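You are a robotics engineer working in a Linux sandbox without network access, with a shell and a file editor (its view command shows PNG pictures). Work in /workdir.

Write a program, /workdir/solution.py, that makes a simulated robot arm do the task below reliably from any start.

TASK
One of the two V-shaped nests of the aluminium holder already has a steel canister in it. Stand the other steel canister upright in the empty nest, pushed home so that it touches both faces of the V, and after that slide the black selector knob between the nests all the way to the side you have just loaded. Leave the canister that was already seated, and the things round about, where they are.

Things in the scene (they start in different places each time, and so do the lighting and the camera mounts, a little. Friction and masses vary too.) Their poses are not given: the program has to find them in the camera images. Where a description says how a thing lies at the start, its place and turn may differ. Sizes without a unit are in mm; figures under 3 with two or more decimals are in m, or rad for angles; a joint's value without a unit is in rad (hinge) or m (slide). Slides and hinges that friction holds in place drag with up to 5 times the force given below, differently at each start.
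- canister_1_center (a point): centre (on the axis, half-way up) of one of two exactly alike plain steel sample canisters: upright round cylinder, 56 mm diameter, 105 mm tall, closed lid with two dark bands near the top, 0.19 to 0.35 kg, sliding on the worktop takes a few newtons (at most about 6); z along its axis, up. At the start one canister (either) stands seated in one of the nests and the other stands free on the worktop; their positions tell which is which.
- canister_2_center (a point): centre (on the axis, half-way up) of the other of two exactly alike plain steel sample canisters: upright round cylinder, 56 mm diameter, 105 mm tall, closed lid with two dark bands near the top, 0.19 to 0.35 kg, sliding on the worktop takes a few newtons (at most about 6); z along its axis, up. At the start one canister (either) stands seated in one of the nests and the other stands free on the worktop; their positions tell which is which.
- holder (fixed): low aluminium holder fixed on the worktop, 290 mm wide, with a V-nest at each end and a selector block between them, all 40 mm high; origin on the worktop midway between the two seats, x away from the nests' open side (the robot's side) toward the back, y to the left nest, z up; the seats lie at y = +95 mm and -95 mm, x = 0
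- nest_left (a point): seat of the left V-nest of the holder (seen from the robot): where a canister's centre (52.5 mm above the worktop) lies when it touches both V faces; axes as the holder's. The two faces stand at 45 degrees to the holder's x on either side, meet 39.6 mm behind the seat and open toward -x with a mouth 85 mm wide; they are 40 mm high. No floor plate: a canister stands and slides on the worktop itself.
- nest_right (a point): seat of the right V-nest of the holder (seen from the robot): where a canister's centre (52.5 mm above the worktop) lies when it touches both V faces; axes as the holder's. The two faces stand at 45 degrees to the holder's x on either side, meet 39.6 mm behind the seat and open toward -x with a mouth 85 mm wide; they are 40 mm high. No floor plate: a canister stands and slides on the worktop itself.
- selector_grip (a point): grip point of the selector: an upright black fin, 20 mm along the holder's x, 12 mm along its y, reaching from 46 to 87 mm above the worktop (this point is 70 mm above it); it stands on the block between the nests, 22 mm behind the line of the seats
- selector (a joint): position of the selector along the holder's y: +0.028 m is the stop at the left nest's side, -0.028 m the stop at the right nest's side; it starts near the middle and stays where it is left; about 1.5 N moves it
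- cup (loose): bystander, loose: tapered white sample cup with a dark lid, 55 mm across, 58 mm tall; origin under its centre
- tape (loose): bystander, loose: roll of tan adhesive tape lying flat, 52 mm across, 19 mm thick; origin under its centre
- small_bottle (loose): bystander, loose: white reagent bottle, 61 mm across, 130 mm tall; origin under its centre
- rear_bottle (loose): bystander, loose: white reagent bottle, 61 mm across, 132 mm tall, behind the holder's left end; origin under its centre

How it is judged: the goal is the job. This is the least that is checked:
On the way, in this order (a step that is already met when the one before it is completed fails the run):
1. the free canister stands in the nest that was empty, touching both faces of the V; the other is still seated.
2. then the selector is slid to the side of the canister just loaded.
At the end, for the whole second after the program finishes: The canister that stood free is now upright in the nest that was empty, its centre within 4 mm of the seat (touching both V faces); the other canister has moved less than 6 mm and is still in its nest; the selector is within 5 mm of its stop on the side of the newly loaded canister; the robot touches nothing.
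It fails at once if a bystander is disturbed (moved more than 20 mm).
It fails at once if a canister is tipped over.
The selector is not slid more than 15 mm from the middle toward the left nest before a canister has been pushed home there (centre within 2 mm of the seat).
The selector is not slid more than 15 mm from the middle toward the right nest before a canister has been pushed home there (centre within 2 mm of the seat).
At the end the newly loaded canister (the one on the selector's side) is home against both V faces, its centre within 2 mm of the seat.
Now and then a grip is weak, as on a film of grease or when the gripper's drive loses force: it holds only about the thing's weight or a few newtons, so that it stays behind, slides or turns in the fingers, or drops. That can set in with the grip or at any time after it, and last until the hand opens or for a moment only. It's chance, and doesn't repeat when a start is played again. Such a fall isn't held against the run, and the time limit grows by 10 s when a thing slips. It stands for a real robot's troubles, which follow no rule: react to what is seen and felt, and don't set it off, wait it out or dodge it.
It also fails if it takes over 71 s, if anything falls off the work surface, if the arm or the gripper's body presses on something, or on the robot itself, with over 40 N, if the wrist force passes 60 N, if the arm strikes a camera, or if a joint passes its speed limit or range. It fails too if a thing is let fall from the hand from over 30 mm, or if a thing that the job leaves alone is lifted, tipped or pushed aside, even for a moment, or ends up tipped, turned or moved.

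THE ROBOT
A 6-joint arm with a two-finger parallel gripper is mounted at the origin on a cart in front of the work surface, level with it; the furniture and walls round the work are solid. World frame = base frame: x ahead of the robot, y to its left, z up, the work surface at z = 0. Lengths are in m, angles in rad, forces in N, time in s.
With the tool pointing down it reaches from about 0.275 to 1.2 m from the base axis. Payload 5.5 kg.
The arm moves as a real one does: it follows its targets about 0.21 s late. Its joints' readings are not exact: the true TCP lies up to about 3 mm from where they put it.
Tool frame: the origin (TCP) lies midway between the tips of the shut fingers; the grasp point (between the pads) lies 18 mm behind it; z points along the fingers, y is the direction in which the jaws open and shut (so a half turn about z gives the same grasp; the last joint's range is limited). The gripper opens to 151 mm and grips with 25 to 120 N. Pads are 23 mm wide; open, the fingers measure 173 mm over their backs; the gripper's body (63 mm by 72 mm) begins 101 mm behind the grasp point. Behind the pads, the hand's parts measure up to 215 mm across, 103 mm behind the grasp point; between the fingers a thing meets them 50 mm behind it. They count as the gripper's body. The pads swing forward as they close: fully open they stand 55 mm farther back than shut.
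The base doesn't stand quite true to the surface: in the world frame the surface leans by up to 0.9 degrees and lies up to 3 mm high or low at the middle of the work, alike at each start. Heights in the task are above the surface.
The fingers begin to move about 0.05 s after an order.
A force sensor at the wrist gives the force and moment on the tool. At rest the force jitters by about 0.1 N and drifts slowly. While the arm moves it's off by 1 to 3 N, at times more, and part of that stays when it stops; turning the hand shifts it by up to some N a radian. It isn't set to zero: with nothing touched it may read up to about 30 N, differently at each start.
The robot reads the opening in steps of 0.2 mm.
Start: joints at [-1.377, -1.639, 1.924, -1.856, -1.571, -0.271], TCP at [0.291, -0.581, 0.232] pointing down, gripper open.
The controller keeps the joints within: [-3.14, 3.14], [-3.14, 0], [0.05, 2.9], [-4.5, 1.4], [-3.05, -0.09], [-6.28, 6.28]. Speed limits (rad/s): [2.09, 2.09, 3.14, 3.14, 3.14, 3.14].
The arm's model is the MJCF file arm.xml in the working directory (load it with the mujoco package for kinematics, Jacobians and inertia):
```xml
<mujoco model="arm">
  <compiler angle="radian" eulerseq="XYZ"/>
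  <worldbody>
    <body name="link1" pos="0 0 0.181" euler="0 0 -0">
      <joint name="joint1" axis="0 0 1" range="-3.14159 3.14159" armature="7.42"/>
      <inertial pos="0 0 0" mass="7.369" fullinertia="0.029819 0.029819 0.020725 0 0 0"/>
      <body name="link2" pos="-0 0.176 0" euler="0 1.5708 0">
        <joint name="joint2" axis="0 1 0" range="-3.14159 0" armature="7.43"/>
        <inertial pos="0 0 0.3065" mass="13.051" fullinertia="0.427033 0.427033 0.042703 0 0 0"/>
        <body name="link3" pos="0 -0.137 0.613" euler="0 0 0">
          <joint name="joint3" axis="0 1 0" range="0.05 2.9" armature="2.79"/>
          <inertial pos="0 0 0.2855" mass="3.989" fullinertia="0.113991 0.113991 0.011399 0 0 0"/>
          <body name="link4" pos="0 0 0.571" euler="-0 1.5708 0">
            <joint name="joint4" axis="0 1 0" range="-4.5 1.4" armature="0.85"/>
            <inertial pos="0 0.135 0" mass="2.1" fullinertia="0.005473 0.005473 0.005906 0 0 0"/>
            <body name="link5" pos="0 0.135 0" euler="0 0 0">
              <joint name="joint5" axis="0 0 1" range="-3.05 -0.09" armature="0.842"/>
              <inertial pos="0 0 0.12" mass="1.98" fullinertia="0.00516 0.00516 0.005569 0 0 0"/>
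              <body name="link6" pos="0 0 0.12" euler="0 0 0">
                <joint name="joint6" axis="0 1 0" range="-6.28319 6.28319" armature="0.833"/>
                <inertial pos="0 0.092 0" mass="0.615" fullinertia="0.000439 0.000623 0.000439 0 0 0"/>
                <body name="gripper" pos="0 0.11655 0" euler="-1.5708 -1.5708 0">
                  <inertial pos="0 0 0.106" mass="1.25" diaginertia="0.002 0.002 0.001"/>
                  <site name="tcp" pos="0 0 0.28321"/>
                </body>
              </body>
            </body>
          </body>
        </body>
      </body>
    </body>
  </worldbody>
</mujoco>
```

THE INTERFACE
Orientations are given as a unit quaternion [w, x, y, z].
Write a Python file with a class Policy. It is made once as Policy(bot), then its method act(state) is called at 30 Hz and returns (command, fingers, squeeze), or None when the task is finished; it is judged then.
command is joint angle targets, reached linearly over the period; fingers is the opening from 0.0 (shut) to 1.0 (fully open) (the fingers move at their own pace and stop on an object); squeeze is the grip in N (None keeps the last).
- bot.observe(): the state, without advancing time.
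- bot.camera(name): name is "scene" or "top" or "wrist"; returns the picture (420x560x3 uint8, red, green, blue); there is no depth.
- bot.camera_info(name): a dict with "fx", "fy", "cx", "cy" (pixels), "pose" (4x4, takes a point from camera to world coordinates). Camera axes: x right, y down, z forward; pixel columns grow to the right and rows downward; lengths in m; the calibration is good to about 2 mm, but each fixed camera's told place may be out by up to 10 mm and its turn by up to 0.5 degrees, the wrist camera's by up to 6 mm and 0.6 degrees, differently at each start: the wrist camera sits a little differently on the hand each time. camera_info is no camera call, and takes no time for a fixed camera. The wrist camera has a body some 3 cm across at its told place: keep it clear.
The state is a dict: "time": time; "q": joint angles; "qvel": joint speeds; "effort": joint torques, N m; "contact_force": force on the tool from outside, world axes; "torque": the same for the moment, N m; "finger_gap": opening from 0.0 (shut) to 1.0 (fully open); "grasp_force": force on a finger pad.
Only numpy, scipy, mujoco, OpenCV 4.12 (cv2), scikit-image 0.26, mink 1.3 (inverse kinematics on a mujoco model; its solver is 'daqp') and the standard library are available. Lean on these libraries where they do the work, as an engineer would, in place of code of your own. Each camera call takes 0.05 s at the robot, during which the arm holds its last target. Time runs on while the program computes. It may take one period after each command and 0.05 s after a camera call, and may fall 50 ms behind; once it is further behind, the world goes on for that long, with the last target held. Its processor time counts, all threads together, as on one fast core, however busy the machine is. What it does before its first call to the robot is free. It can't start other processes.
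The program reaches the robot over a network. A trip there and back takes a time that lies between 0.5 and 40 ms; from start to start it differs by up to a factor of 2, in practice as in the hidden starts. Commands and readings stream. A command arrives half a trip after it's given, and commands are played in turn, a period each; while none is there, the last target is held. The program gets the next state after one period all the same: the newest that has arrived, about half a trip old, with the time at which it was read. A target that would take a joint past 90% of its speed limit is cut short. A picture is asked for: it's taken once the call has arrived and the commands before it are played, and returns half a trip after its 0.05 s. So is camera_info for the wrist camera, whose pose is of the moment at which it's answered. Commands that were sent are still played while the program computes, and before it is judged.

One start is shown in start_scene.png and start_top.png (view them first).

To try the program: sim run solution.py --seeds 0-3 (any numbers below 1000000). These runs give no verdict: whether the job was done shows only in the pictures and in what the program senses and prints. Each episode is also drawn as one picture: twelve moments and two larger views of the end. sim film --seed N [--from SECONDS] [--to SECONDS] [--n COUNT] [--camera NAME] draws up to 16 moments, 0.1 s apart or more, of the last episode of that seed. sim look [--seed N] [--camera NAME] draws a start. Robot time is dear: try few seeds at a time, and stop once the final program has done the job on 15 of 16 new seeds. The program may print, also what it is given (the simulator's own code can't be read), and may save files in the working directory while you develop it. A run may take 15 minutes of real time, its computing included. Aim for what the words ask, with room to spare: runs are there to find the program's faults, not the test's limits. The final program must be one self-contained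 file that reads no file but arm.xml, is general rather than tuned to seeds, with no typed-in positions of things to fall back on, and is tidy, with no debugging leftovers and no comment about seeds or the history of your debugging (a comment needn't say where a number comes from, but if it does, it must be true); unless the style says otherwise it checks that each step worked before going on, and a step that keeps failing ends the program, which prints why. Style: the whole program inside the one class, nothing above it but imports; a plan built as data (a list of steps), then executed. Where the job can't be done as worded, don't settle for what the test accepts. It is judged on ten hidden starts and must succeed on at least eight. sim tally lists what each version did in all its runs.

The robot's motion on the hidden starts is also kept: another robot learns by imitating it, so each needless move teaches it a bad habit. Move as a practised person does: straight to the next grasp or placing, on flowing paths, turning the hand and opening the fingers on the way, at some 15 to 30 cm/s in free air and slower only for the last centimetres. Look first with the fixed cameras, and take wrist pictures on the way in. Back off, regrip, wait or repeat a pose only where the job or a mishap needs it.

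View /workdir/start_scene.png

View /workdir/start_top.png

```bash
cd /workdir; ls -la; sim --help; cat arm.xml | head -5; nproc; python -V
```

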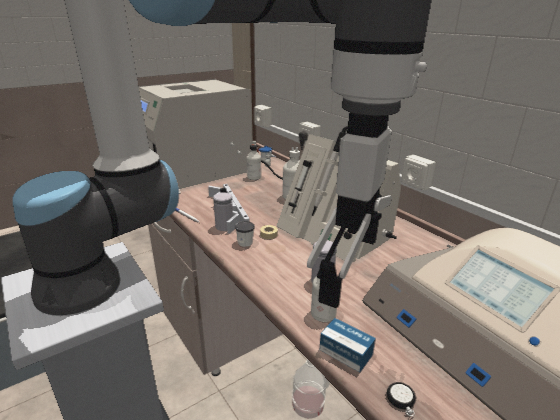

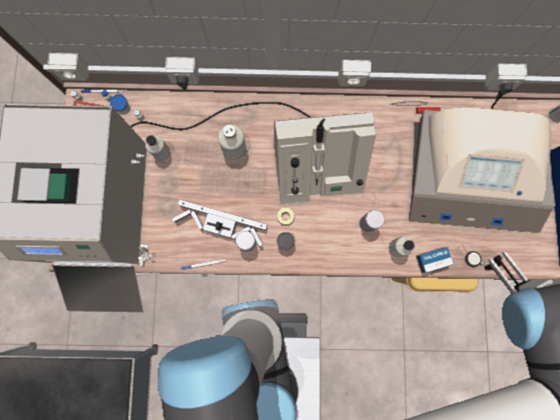

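```text
total 684
drwxr-xr-x  3 agent agent   4096 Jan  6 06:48 .
drwxr-xr-x 23 root  root    4096 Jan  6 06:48 ..
-rw-r--r--  1 agent agent   1917 Jan  1  1970 arm.xml
drwxr-xr-x  2 agent agent   4096 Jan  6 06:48 pics
-rw-r--r--  1 agent agent 375102 Jan  1  1970 start_scene.png
-rw-r--r--  1 agent agent 306512 Jan  1  1970 start_top.png
usage: sim [-h] {run,look,film,tally} ...

positional arguments:
  {run,look,film,tally}

options:
  -h, --help            show this help message and exit
<mujoco model="arm">
  <compiler angle="radian" eulerseq="XYZ"/>
  <worldbody>
    <body name="link1" pos="0 0 0.181" euler="0 0 -0">
      <joint name="joint1" axis="0 0 1" range="-3.14159 3.14159" armature="7.42"/>
4
Python 3.13.15
```

```bash
cd /workdir; for c in run look film tally; do sim $c --help; done; for s in 0 1 2 3 4 5; do sim look --seed $s --camera top; done; ls pics
```

```text
usage: sim run [-h] [--seeds SEEDS] [--film] program

positional arguments:
  program

options:
  -h, --help     show this help message and exit
  --seeds SEEDS
  --film
usage: sim look [-h] [--seed SEED] [--camera CAMERA]

options:
  -h, --help       show this help message and exit
  --seed SEED
  --camera CAMERA
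usage: sim film [-h] [--seed SEED] [--from START] [--to STOP] [--n N]
                [--camera CAMERA]

options:
  -h, --help       show this help message and exit
  --seed SEED
  --from START
  --to STOP
  --n N
  --camera CAMERA
usage: sim tally [-h] [program]

positional arguments:
  program

options:
  -h, --help  show this help message and exit
picture: /workdir/pics/look_1.png
picture: /workdir/pics/look_2.png
picture: /workdir/pics/look_3.png
picture: /workdir/pics/look_4.png
picture: /workdir/pics/look_5.png
picture: /workdir/pics/look_6.png
look_1.png
look_2.png
look_3.png
look_4.png
look_5.png
look_6.png
```

```bash
cd /workdir; python -c "
import cv2,numpy as np
I=[cv2.imread(f'pics/look_{i}.png') for i in range(1,7)];print(I[0].shape)
cv2.imwrite('m.png',np.vstack([np.hstack(I[:3]),np.hstack(I[3:])]))"
cat > grab.py <<'E'
import numpy as np, pickle, time, os
class Policy:
    def __init__(s,bot):
        d={}
        for n in ['top','scene','wrist']:
            d[n]=(bot.camera(n),bot.camera_info(n))
        d['state']=bot.observe()
        k=len([f for f in os.listdir('data') if f.startswith('s')])
        pickle.dump(d,open(f'data/s{k}.pkl','wb'))
        if k==0: print({n:d[n][1] for n in ['top','scene','wrist']},d['state'])
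    def act(s,st): return None
E
mkdir data; sim run grab.py --seeds 0; ls data
```

View /workdir/m.png

```text
(420, 560, 3)
seed 0: ran (1.53 s)
  peaks (forces smoothed over 0.04 s; joint_speed as a share of its limit): {'wrist_N': 0.03, 'joint_speed': 0.0}
  printed:
    {'top': {'fx': 446.0756159683622, 'fy': 446.0756159683622, 'cx': 277.25199802160273, 'cy': 204.4783518816179, 'pose': array([[-3.17356100e-04, -9.83288797e-01,  1.82052305e-01,
             3.32173459e-01],
           [-9.99933124e-01, -1.79260214e-03, -1.14251807e-02,
             6.38994987e-03],
           [ 1.15605995e-02, -1.82043756e-01, -9.83222469e-01,
             1.36791659e+00],
           [ 0.00000000e+00,  0.00000000e+00,  0.00000000e+00,
             1.00000000e+00]])}, 'scene': {'fx': 391.4952668488209, 'fy': 391.4952668488209, 'cx': 275.2471408267688, 'cy': 210.599748071264, 'pose': array([[ 0.80698739, -0.26759409,  0.52646439, -0.06339647],
           [-0.59030472, -0.33884313,  0.73261564, -0.88653785],
           [-0.01765477, -0.90198599, -0.43140419,  0.57602013],
           [ 0.        ,  0.        ,  0.        ,  1.        ]])}, 'wrist': {'fx': 292.6533759920932, 'fy': 292.6533759920932, 'cx': 282.90515598590844, 'cy': 214.56508790733898, 'pose': array([[-8.94010953e-01, -4.27705990e-01, -1.33461612e-01,
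             3.32140218e-01],
           [-4.48044470e-01,  8.52924808e-01,  2.67909359e-01,
            -6.48400269e-01],
           [-7.53718168e-04,  2.99310639e-01, -9.54155424e-01,
             4.55311619e-01],
           [ 0.00000000e+00,  0.00000000e+00,  0.00000000e+00,
             1.00000000e+00]])}} {'time': 0.225, 'q': array([-1.37700205, -1.63870135,  1.92419827, -1.85630086, -1.57079828,
           -0.27100215]), 'qvel': array([-2.59670158e-04,  9.66250942e-05, -3.48829842e-04, -7.78663485e-04,
            1.76204518e-05,  1.13151415e-03]), 'effort': array([ 2.85411391e-02, -4.18762057e+01, -4.70452887e+01, -4.50229154e+00,
           -2.72354433e-02, -2.02489726e-02]), 'contact_force': array([ 2.71531798,  4.86587323, -8.23653062]), 'torque': array([ 0.14435026, -0.01368589,  0.04561174]), 'grasp_force': 0.0, 'finger_gap': 0.9993103448275863}
1 run
s0.pkl
```

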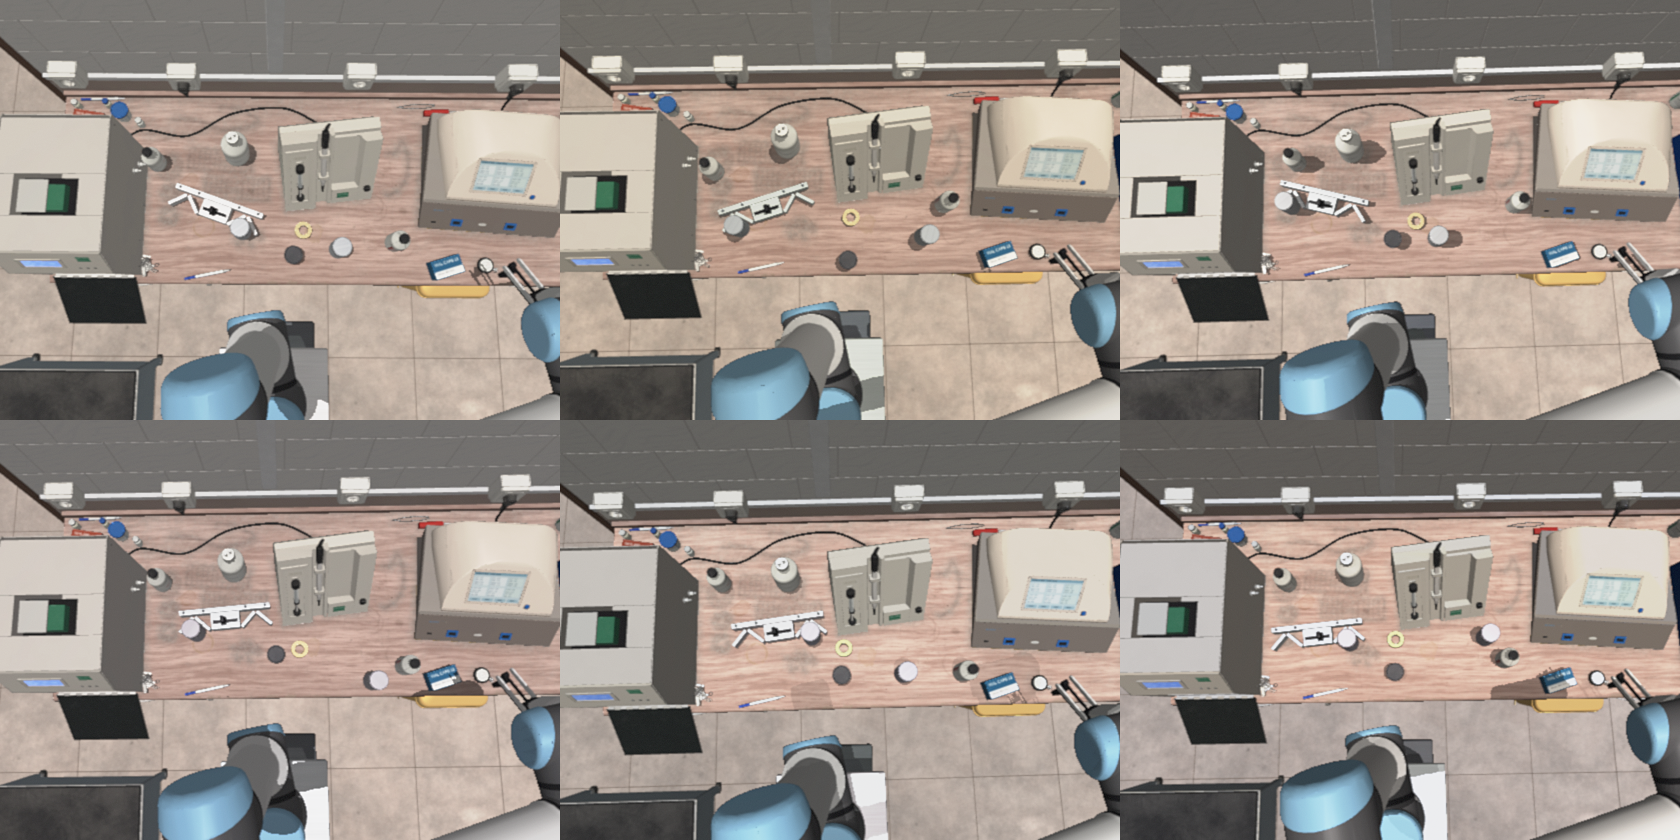

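```bash
cd /workdir; sim run grab.py --seeds 1-7 | grep seed; python -c "
import cv2,numpy as np,pickle
R=[]
for k in [0,1,2,5]:
    d=pickle.load(open(f'data/s{k}.pkl','rb'))
    R.append(cv2.resize(d['top'][0][130:290,130:450,::-1],None,fx=3,fy=3,interpolation=cv2.INTER_CUBIC))
cv2.imwrite('m.png',np.vstack([np.hstack(R[:2]),np.hstack(R[2:])]))
R=[]
for k in [0,1]:
    d=pickle.load(open(f'data/s{k}.pkl','rb'))
    R.append(np.hstack([cv2.resize(d[n][0][...,::-1],None,fx=1.6,fy=1.6,interpolation=cv2.INTER_CUBIC) for n in ['scene','wrist']]))
cv2.imwrite('m2.png',np.vstack(R))
for k in range(8):
    d=pickle.load(open(f'data/s{k}.pkl','rb'))
    print([ (d[n][1]['pose'][:3,3].round(3), round(d[n][1]['fx'])) for n in ['top','scene','wrist']], d['state']['q'].round(3))
"
```

View /workdir/m.png

View /workdir/m2.png

```text
seed 1: ran (1.51 s)
seed 2: ran (1.52 s)
seed 3: ran (1.52 s)
seed 4: ran (1.52 s)
seed 5: ran (1.52 s)
seed 6: ran (1.55 s)
seed 7: ran (1.51 s)
[(array([0.332, 0.006, 1.368]), 446), (array([-0.063, -0.887,  0.576]), 391), (array([ 0.332, -0.648,  0.455]), 293)] [-1.377 -1.639  1.924 -1.856 -1.571 -0.271]
[(array([ 0.316, -0.012,  1.394]), 446), (array([-0.069, -0.884,  0.581]), 391), (array([ 0.332, -0.648,  0.455]), 293)] [-1.377 -1.639  1.924 -1.856 -1.571 -0.271]
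[(array([ 0.327, -0.003,  1.36 ]), 446), (array([-0.045, -0.867,  0.575]), 391), (array([ 0.332, -0.648,  0.455]), 293)] [-1.377 -1.639  1.924 -1.856 -1.571 -0.271]
[(array([ 0.331, -0.012,  1.388]), 446), (array([-0.059, -0.871,  0.585]), 391), (array([ 0.332, -0.648,  0.455]), 293)] [-1.377 -1.639  1.924 -1.856 -1.571 -0.271]
[(array([ 0.33 , -0.005,  1.355]), 446), (array([-0.053, -0.861,  0.6  ]), 391), (array([ 0.332, -0.648,  0.455]), 293)] [-1.377 -1.639  1.924 -1.856 -1.571 -0.271]
[(array([ 0.305, -0.006,  1.386]), 446), (array([-0.055, -0.856,  0.575]), 391), (array([ 0.332, -0.648,  0.455]), 293)] [-1.377 -1.639  1.924 -1.856 -1.571 -0.271]
[(array([ 0.311, -0.023,  1.39 ]), 446), (array([-0.045, -0.855,  0.601]), 391), (array([ 0.332, -0.648,  0.455]), 293)] [-1.377 -1.639  1.924 -1.856 -1.571 -0.271]
[(array([0.327, 0.004, 1.358]), 446), (array([-0.078, -0.877,  0.57 ]), 391), (array([ 0.332, -0.648,  0.455]), 293)] [-1.377 -1.639  1.924 -1.856 -1.571 -0.271]
```

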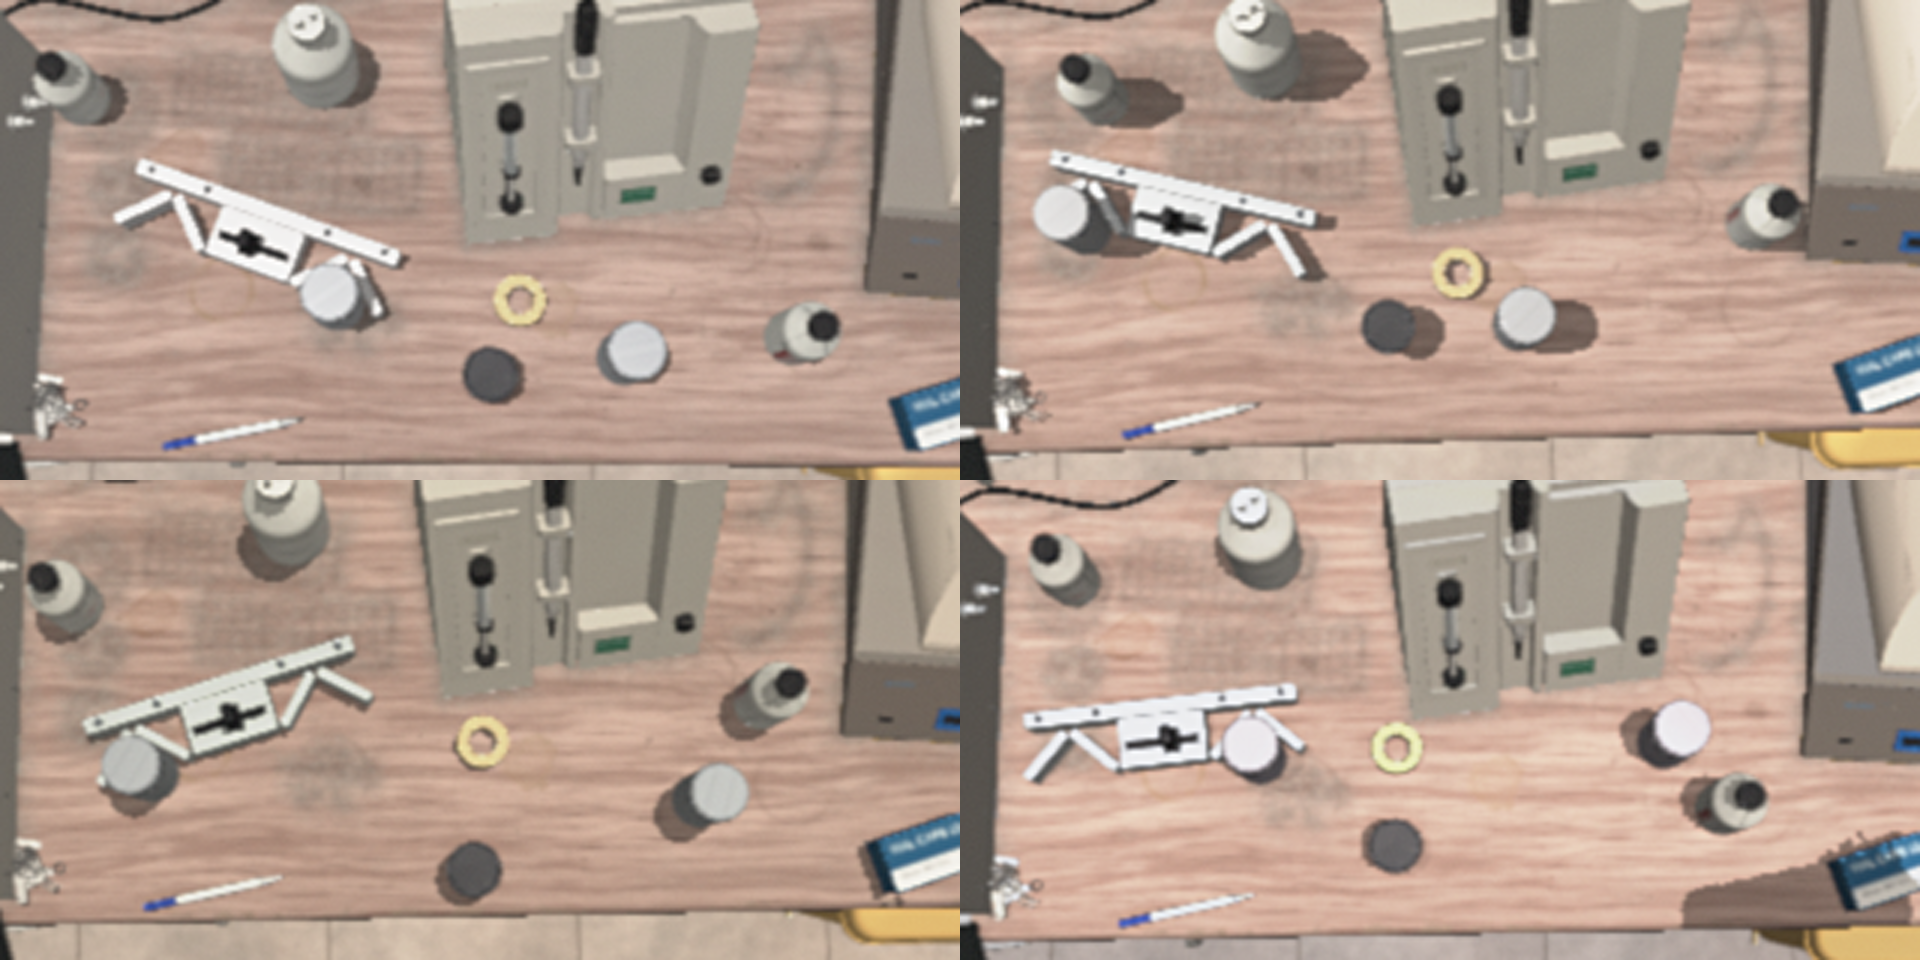

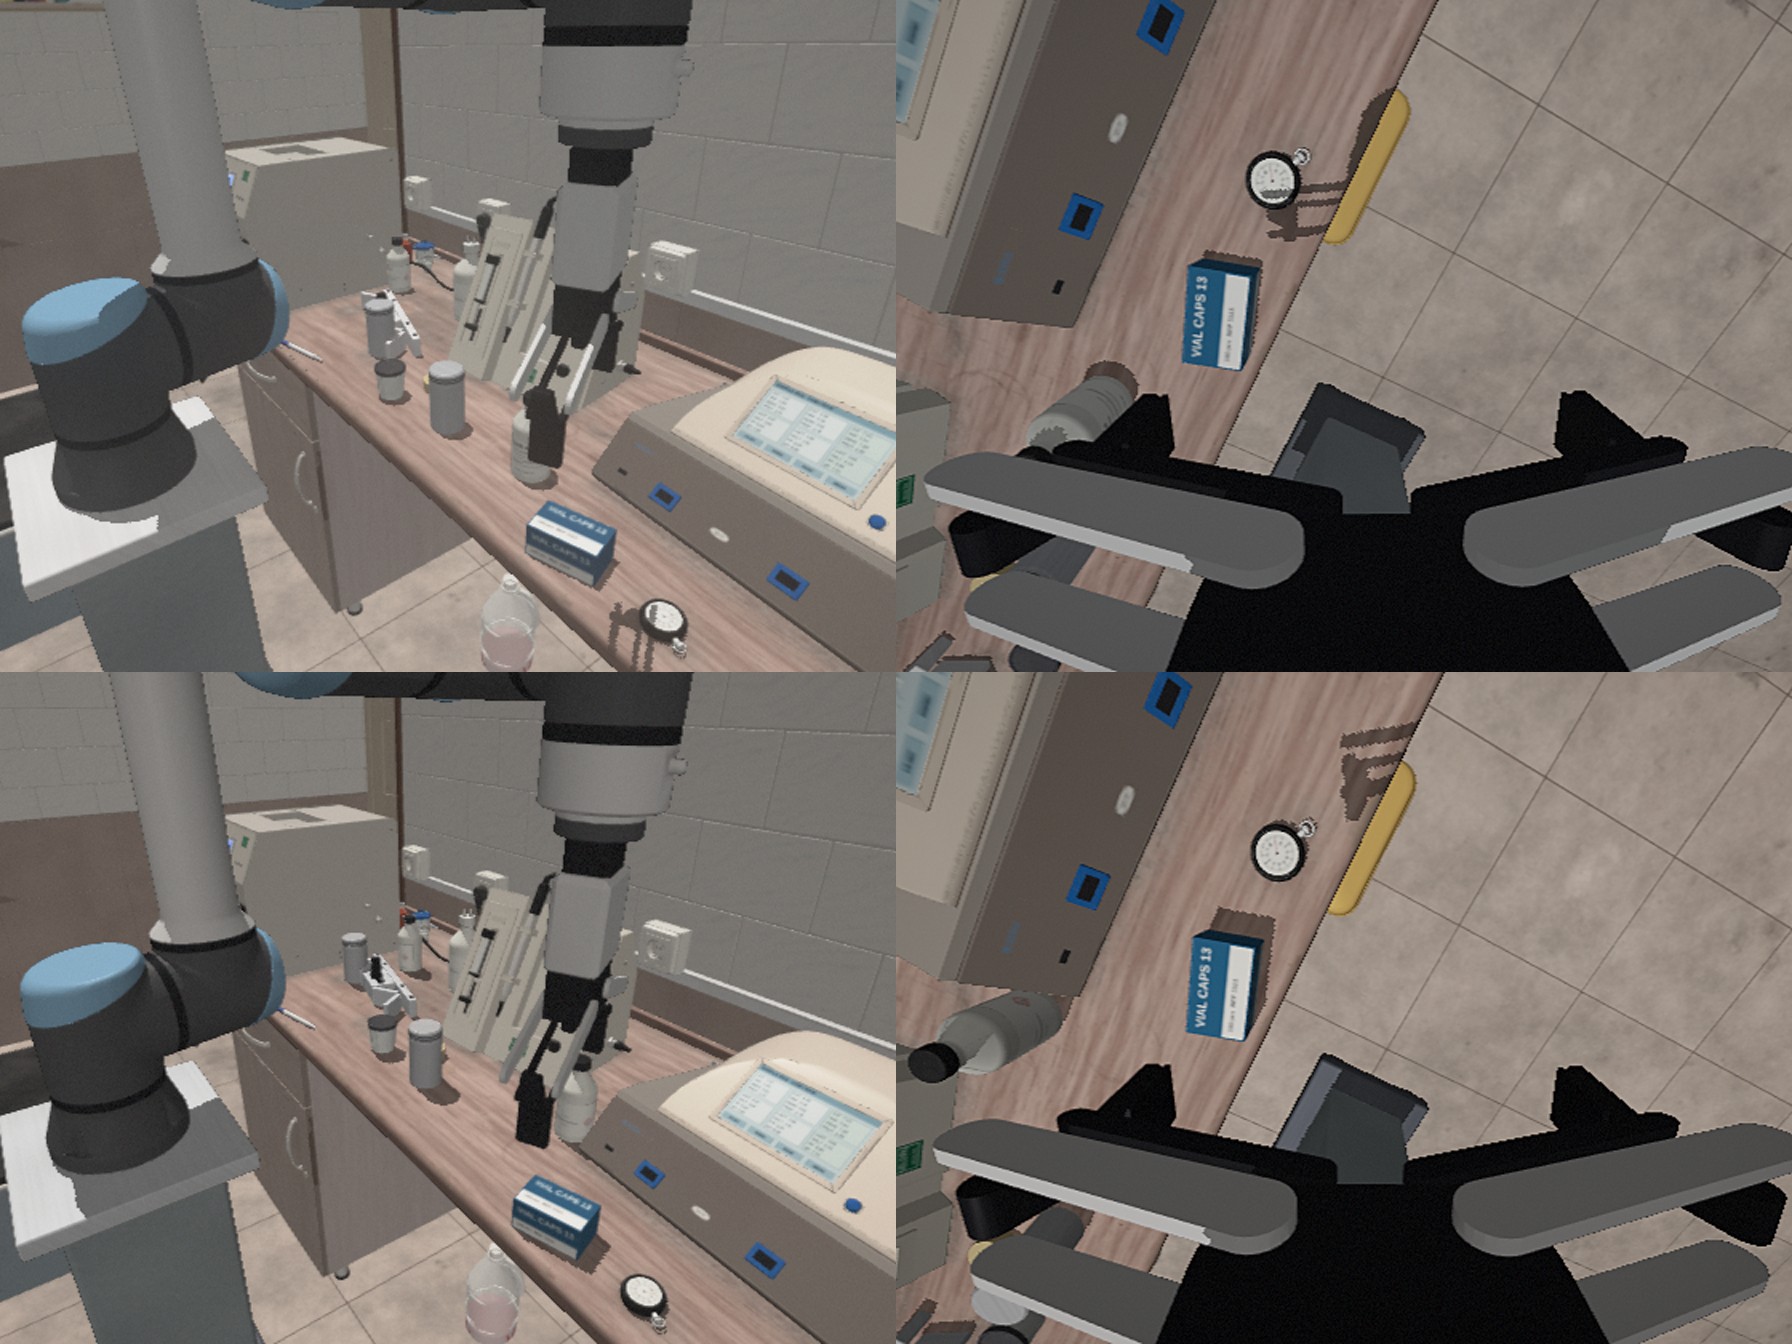

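```bash
cd /workdir; cat > u.py <<'E'
import cv2,numpy as np,pickle
def load(k): return pickle.load(open(f'data/s{k}.pkl','rb'))
def proj(info,P):
    T=info['pose']; c=(np.asarray(P,float)-T[:3,3])@T[:3,:3]
    return np.stack([info['fx']*c[...,0]/c[...,2]+info['cx'],info['fy']*c[...,1]/c[...,2]+info['cy']],-1)
def rect(img,info,z,x0,x1,y0,y1,res):
    X,Y=np.meshgrid(np.arange(x1,x0,-res),np.arange(y1,y0,-res),indexing='ij')
    uv=proj(info,np.stack([X,Y,0*X+z],-1)).astype(np.float32)
    return cv2.remap(img,uv[...,0],uv[...,1],cv2.INTER_CUBIC)
E
python -c "
from u import *
R=[];C=[]
for k in range(8):
    img,info=load(k)['top']
    r=rect(img,info,0.04,.3,.8,-.55,.5,.0016)
    f=r.astype(float)+5
    c=np.clip((f[...,0]-f[...,1])/f.mean(2)*600+60,0,255).astype(np.uint8)
    R.append(np.hstack([r[...,::-1],cv2.cvtColor(c,cv2.COLOR_GRAY2BGR)]))
cv2.imwrite('m.png',np.vstack(R[:4]));cv2.imwrite('m2.png',np.vstack(R[4:]))
"
```

View /workdir/m.png

View /workdir/m2.png

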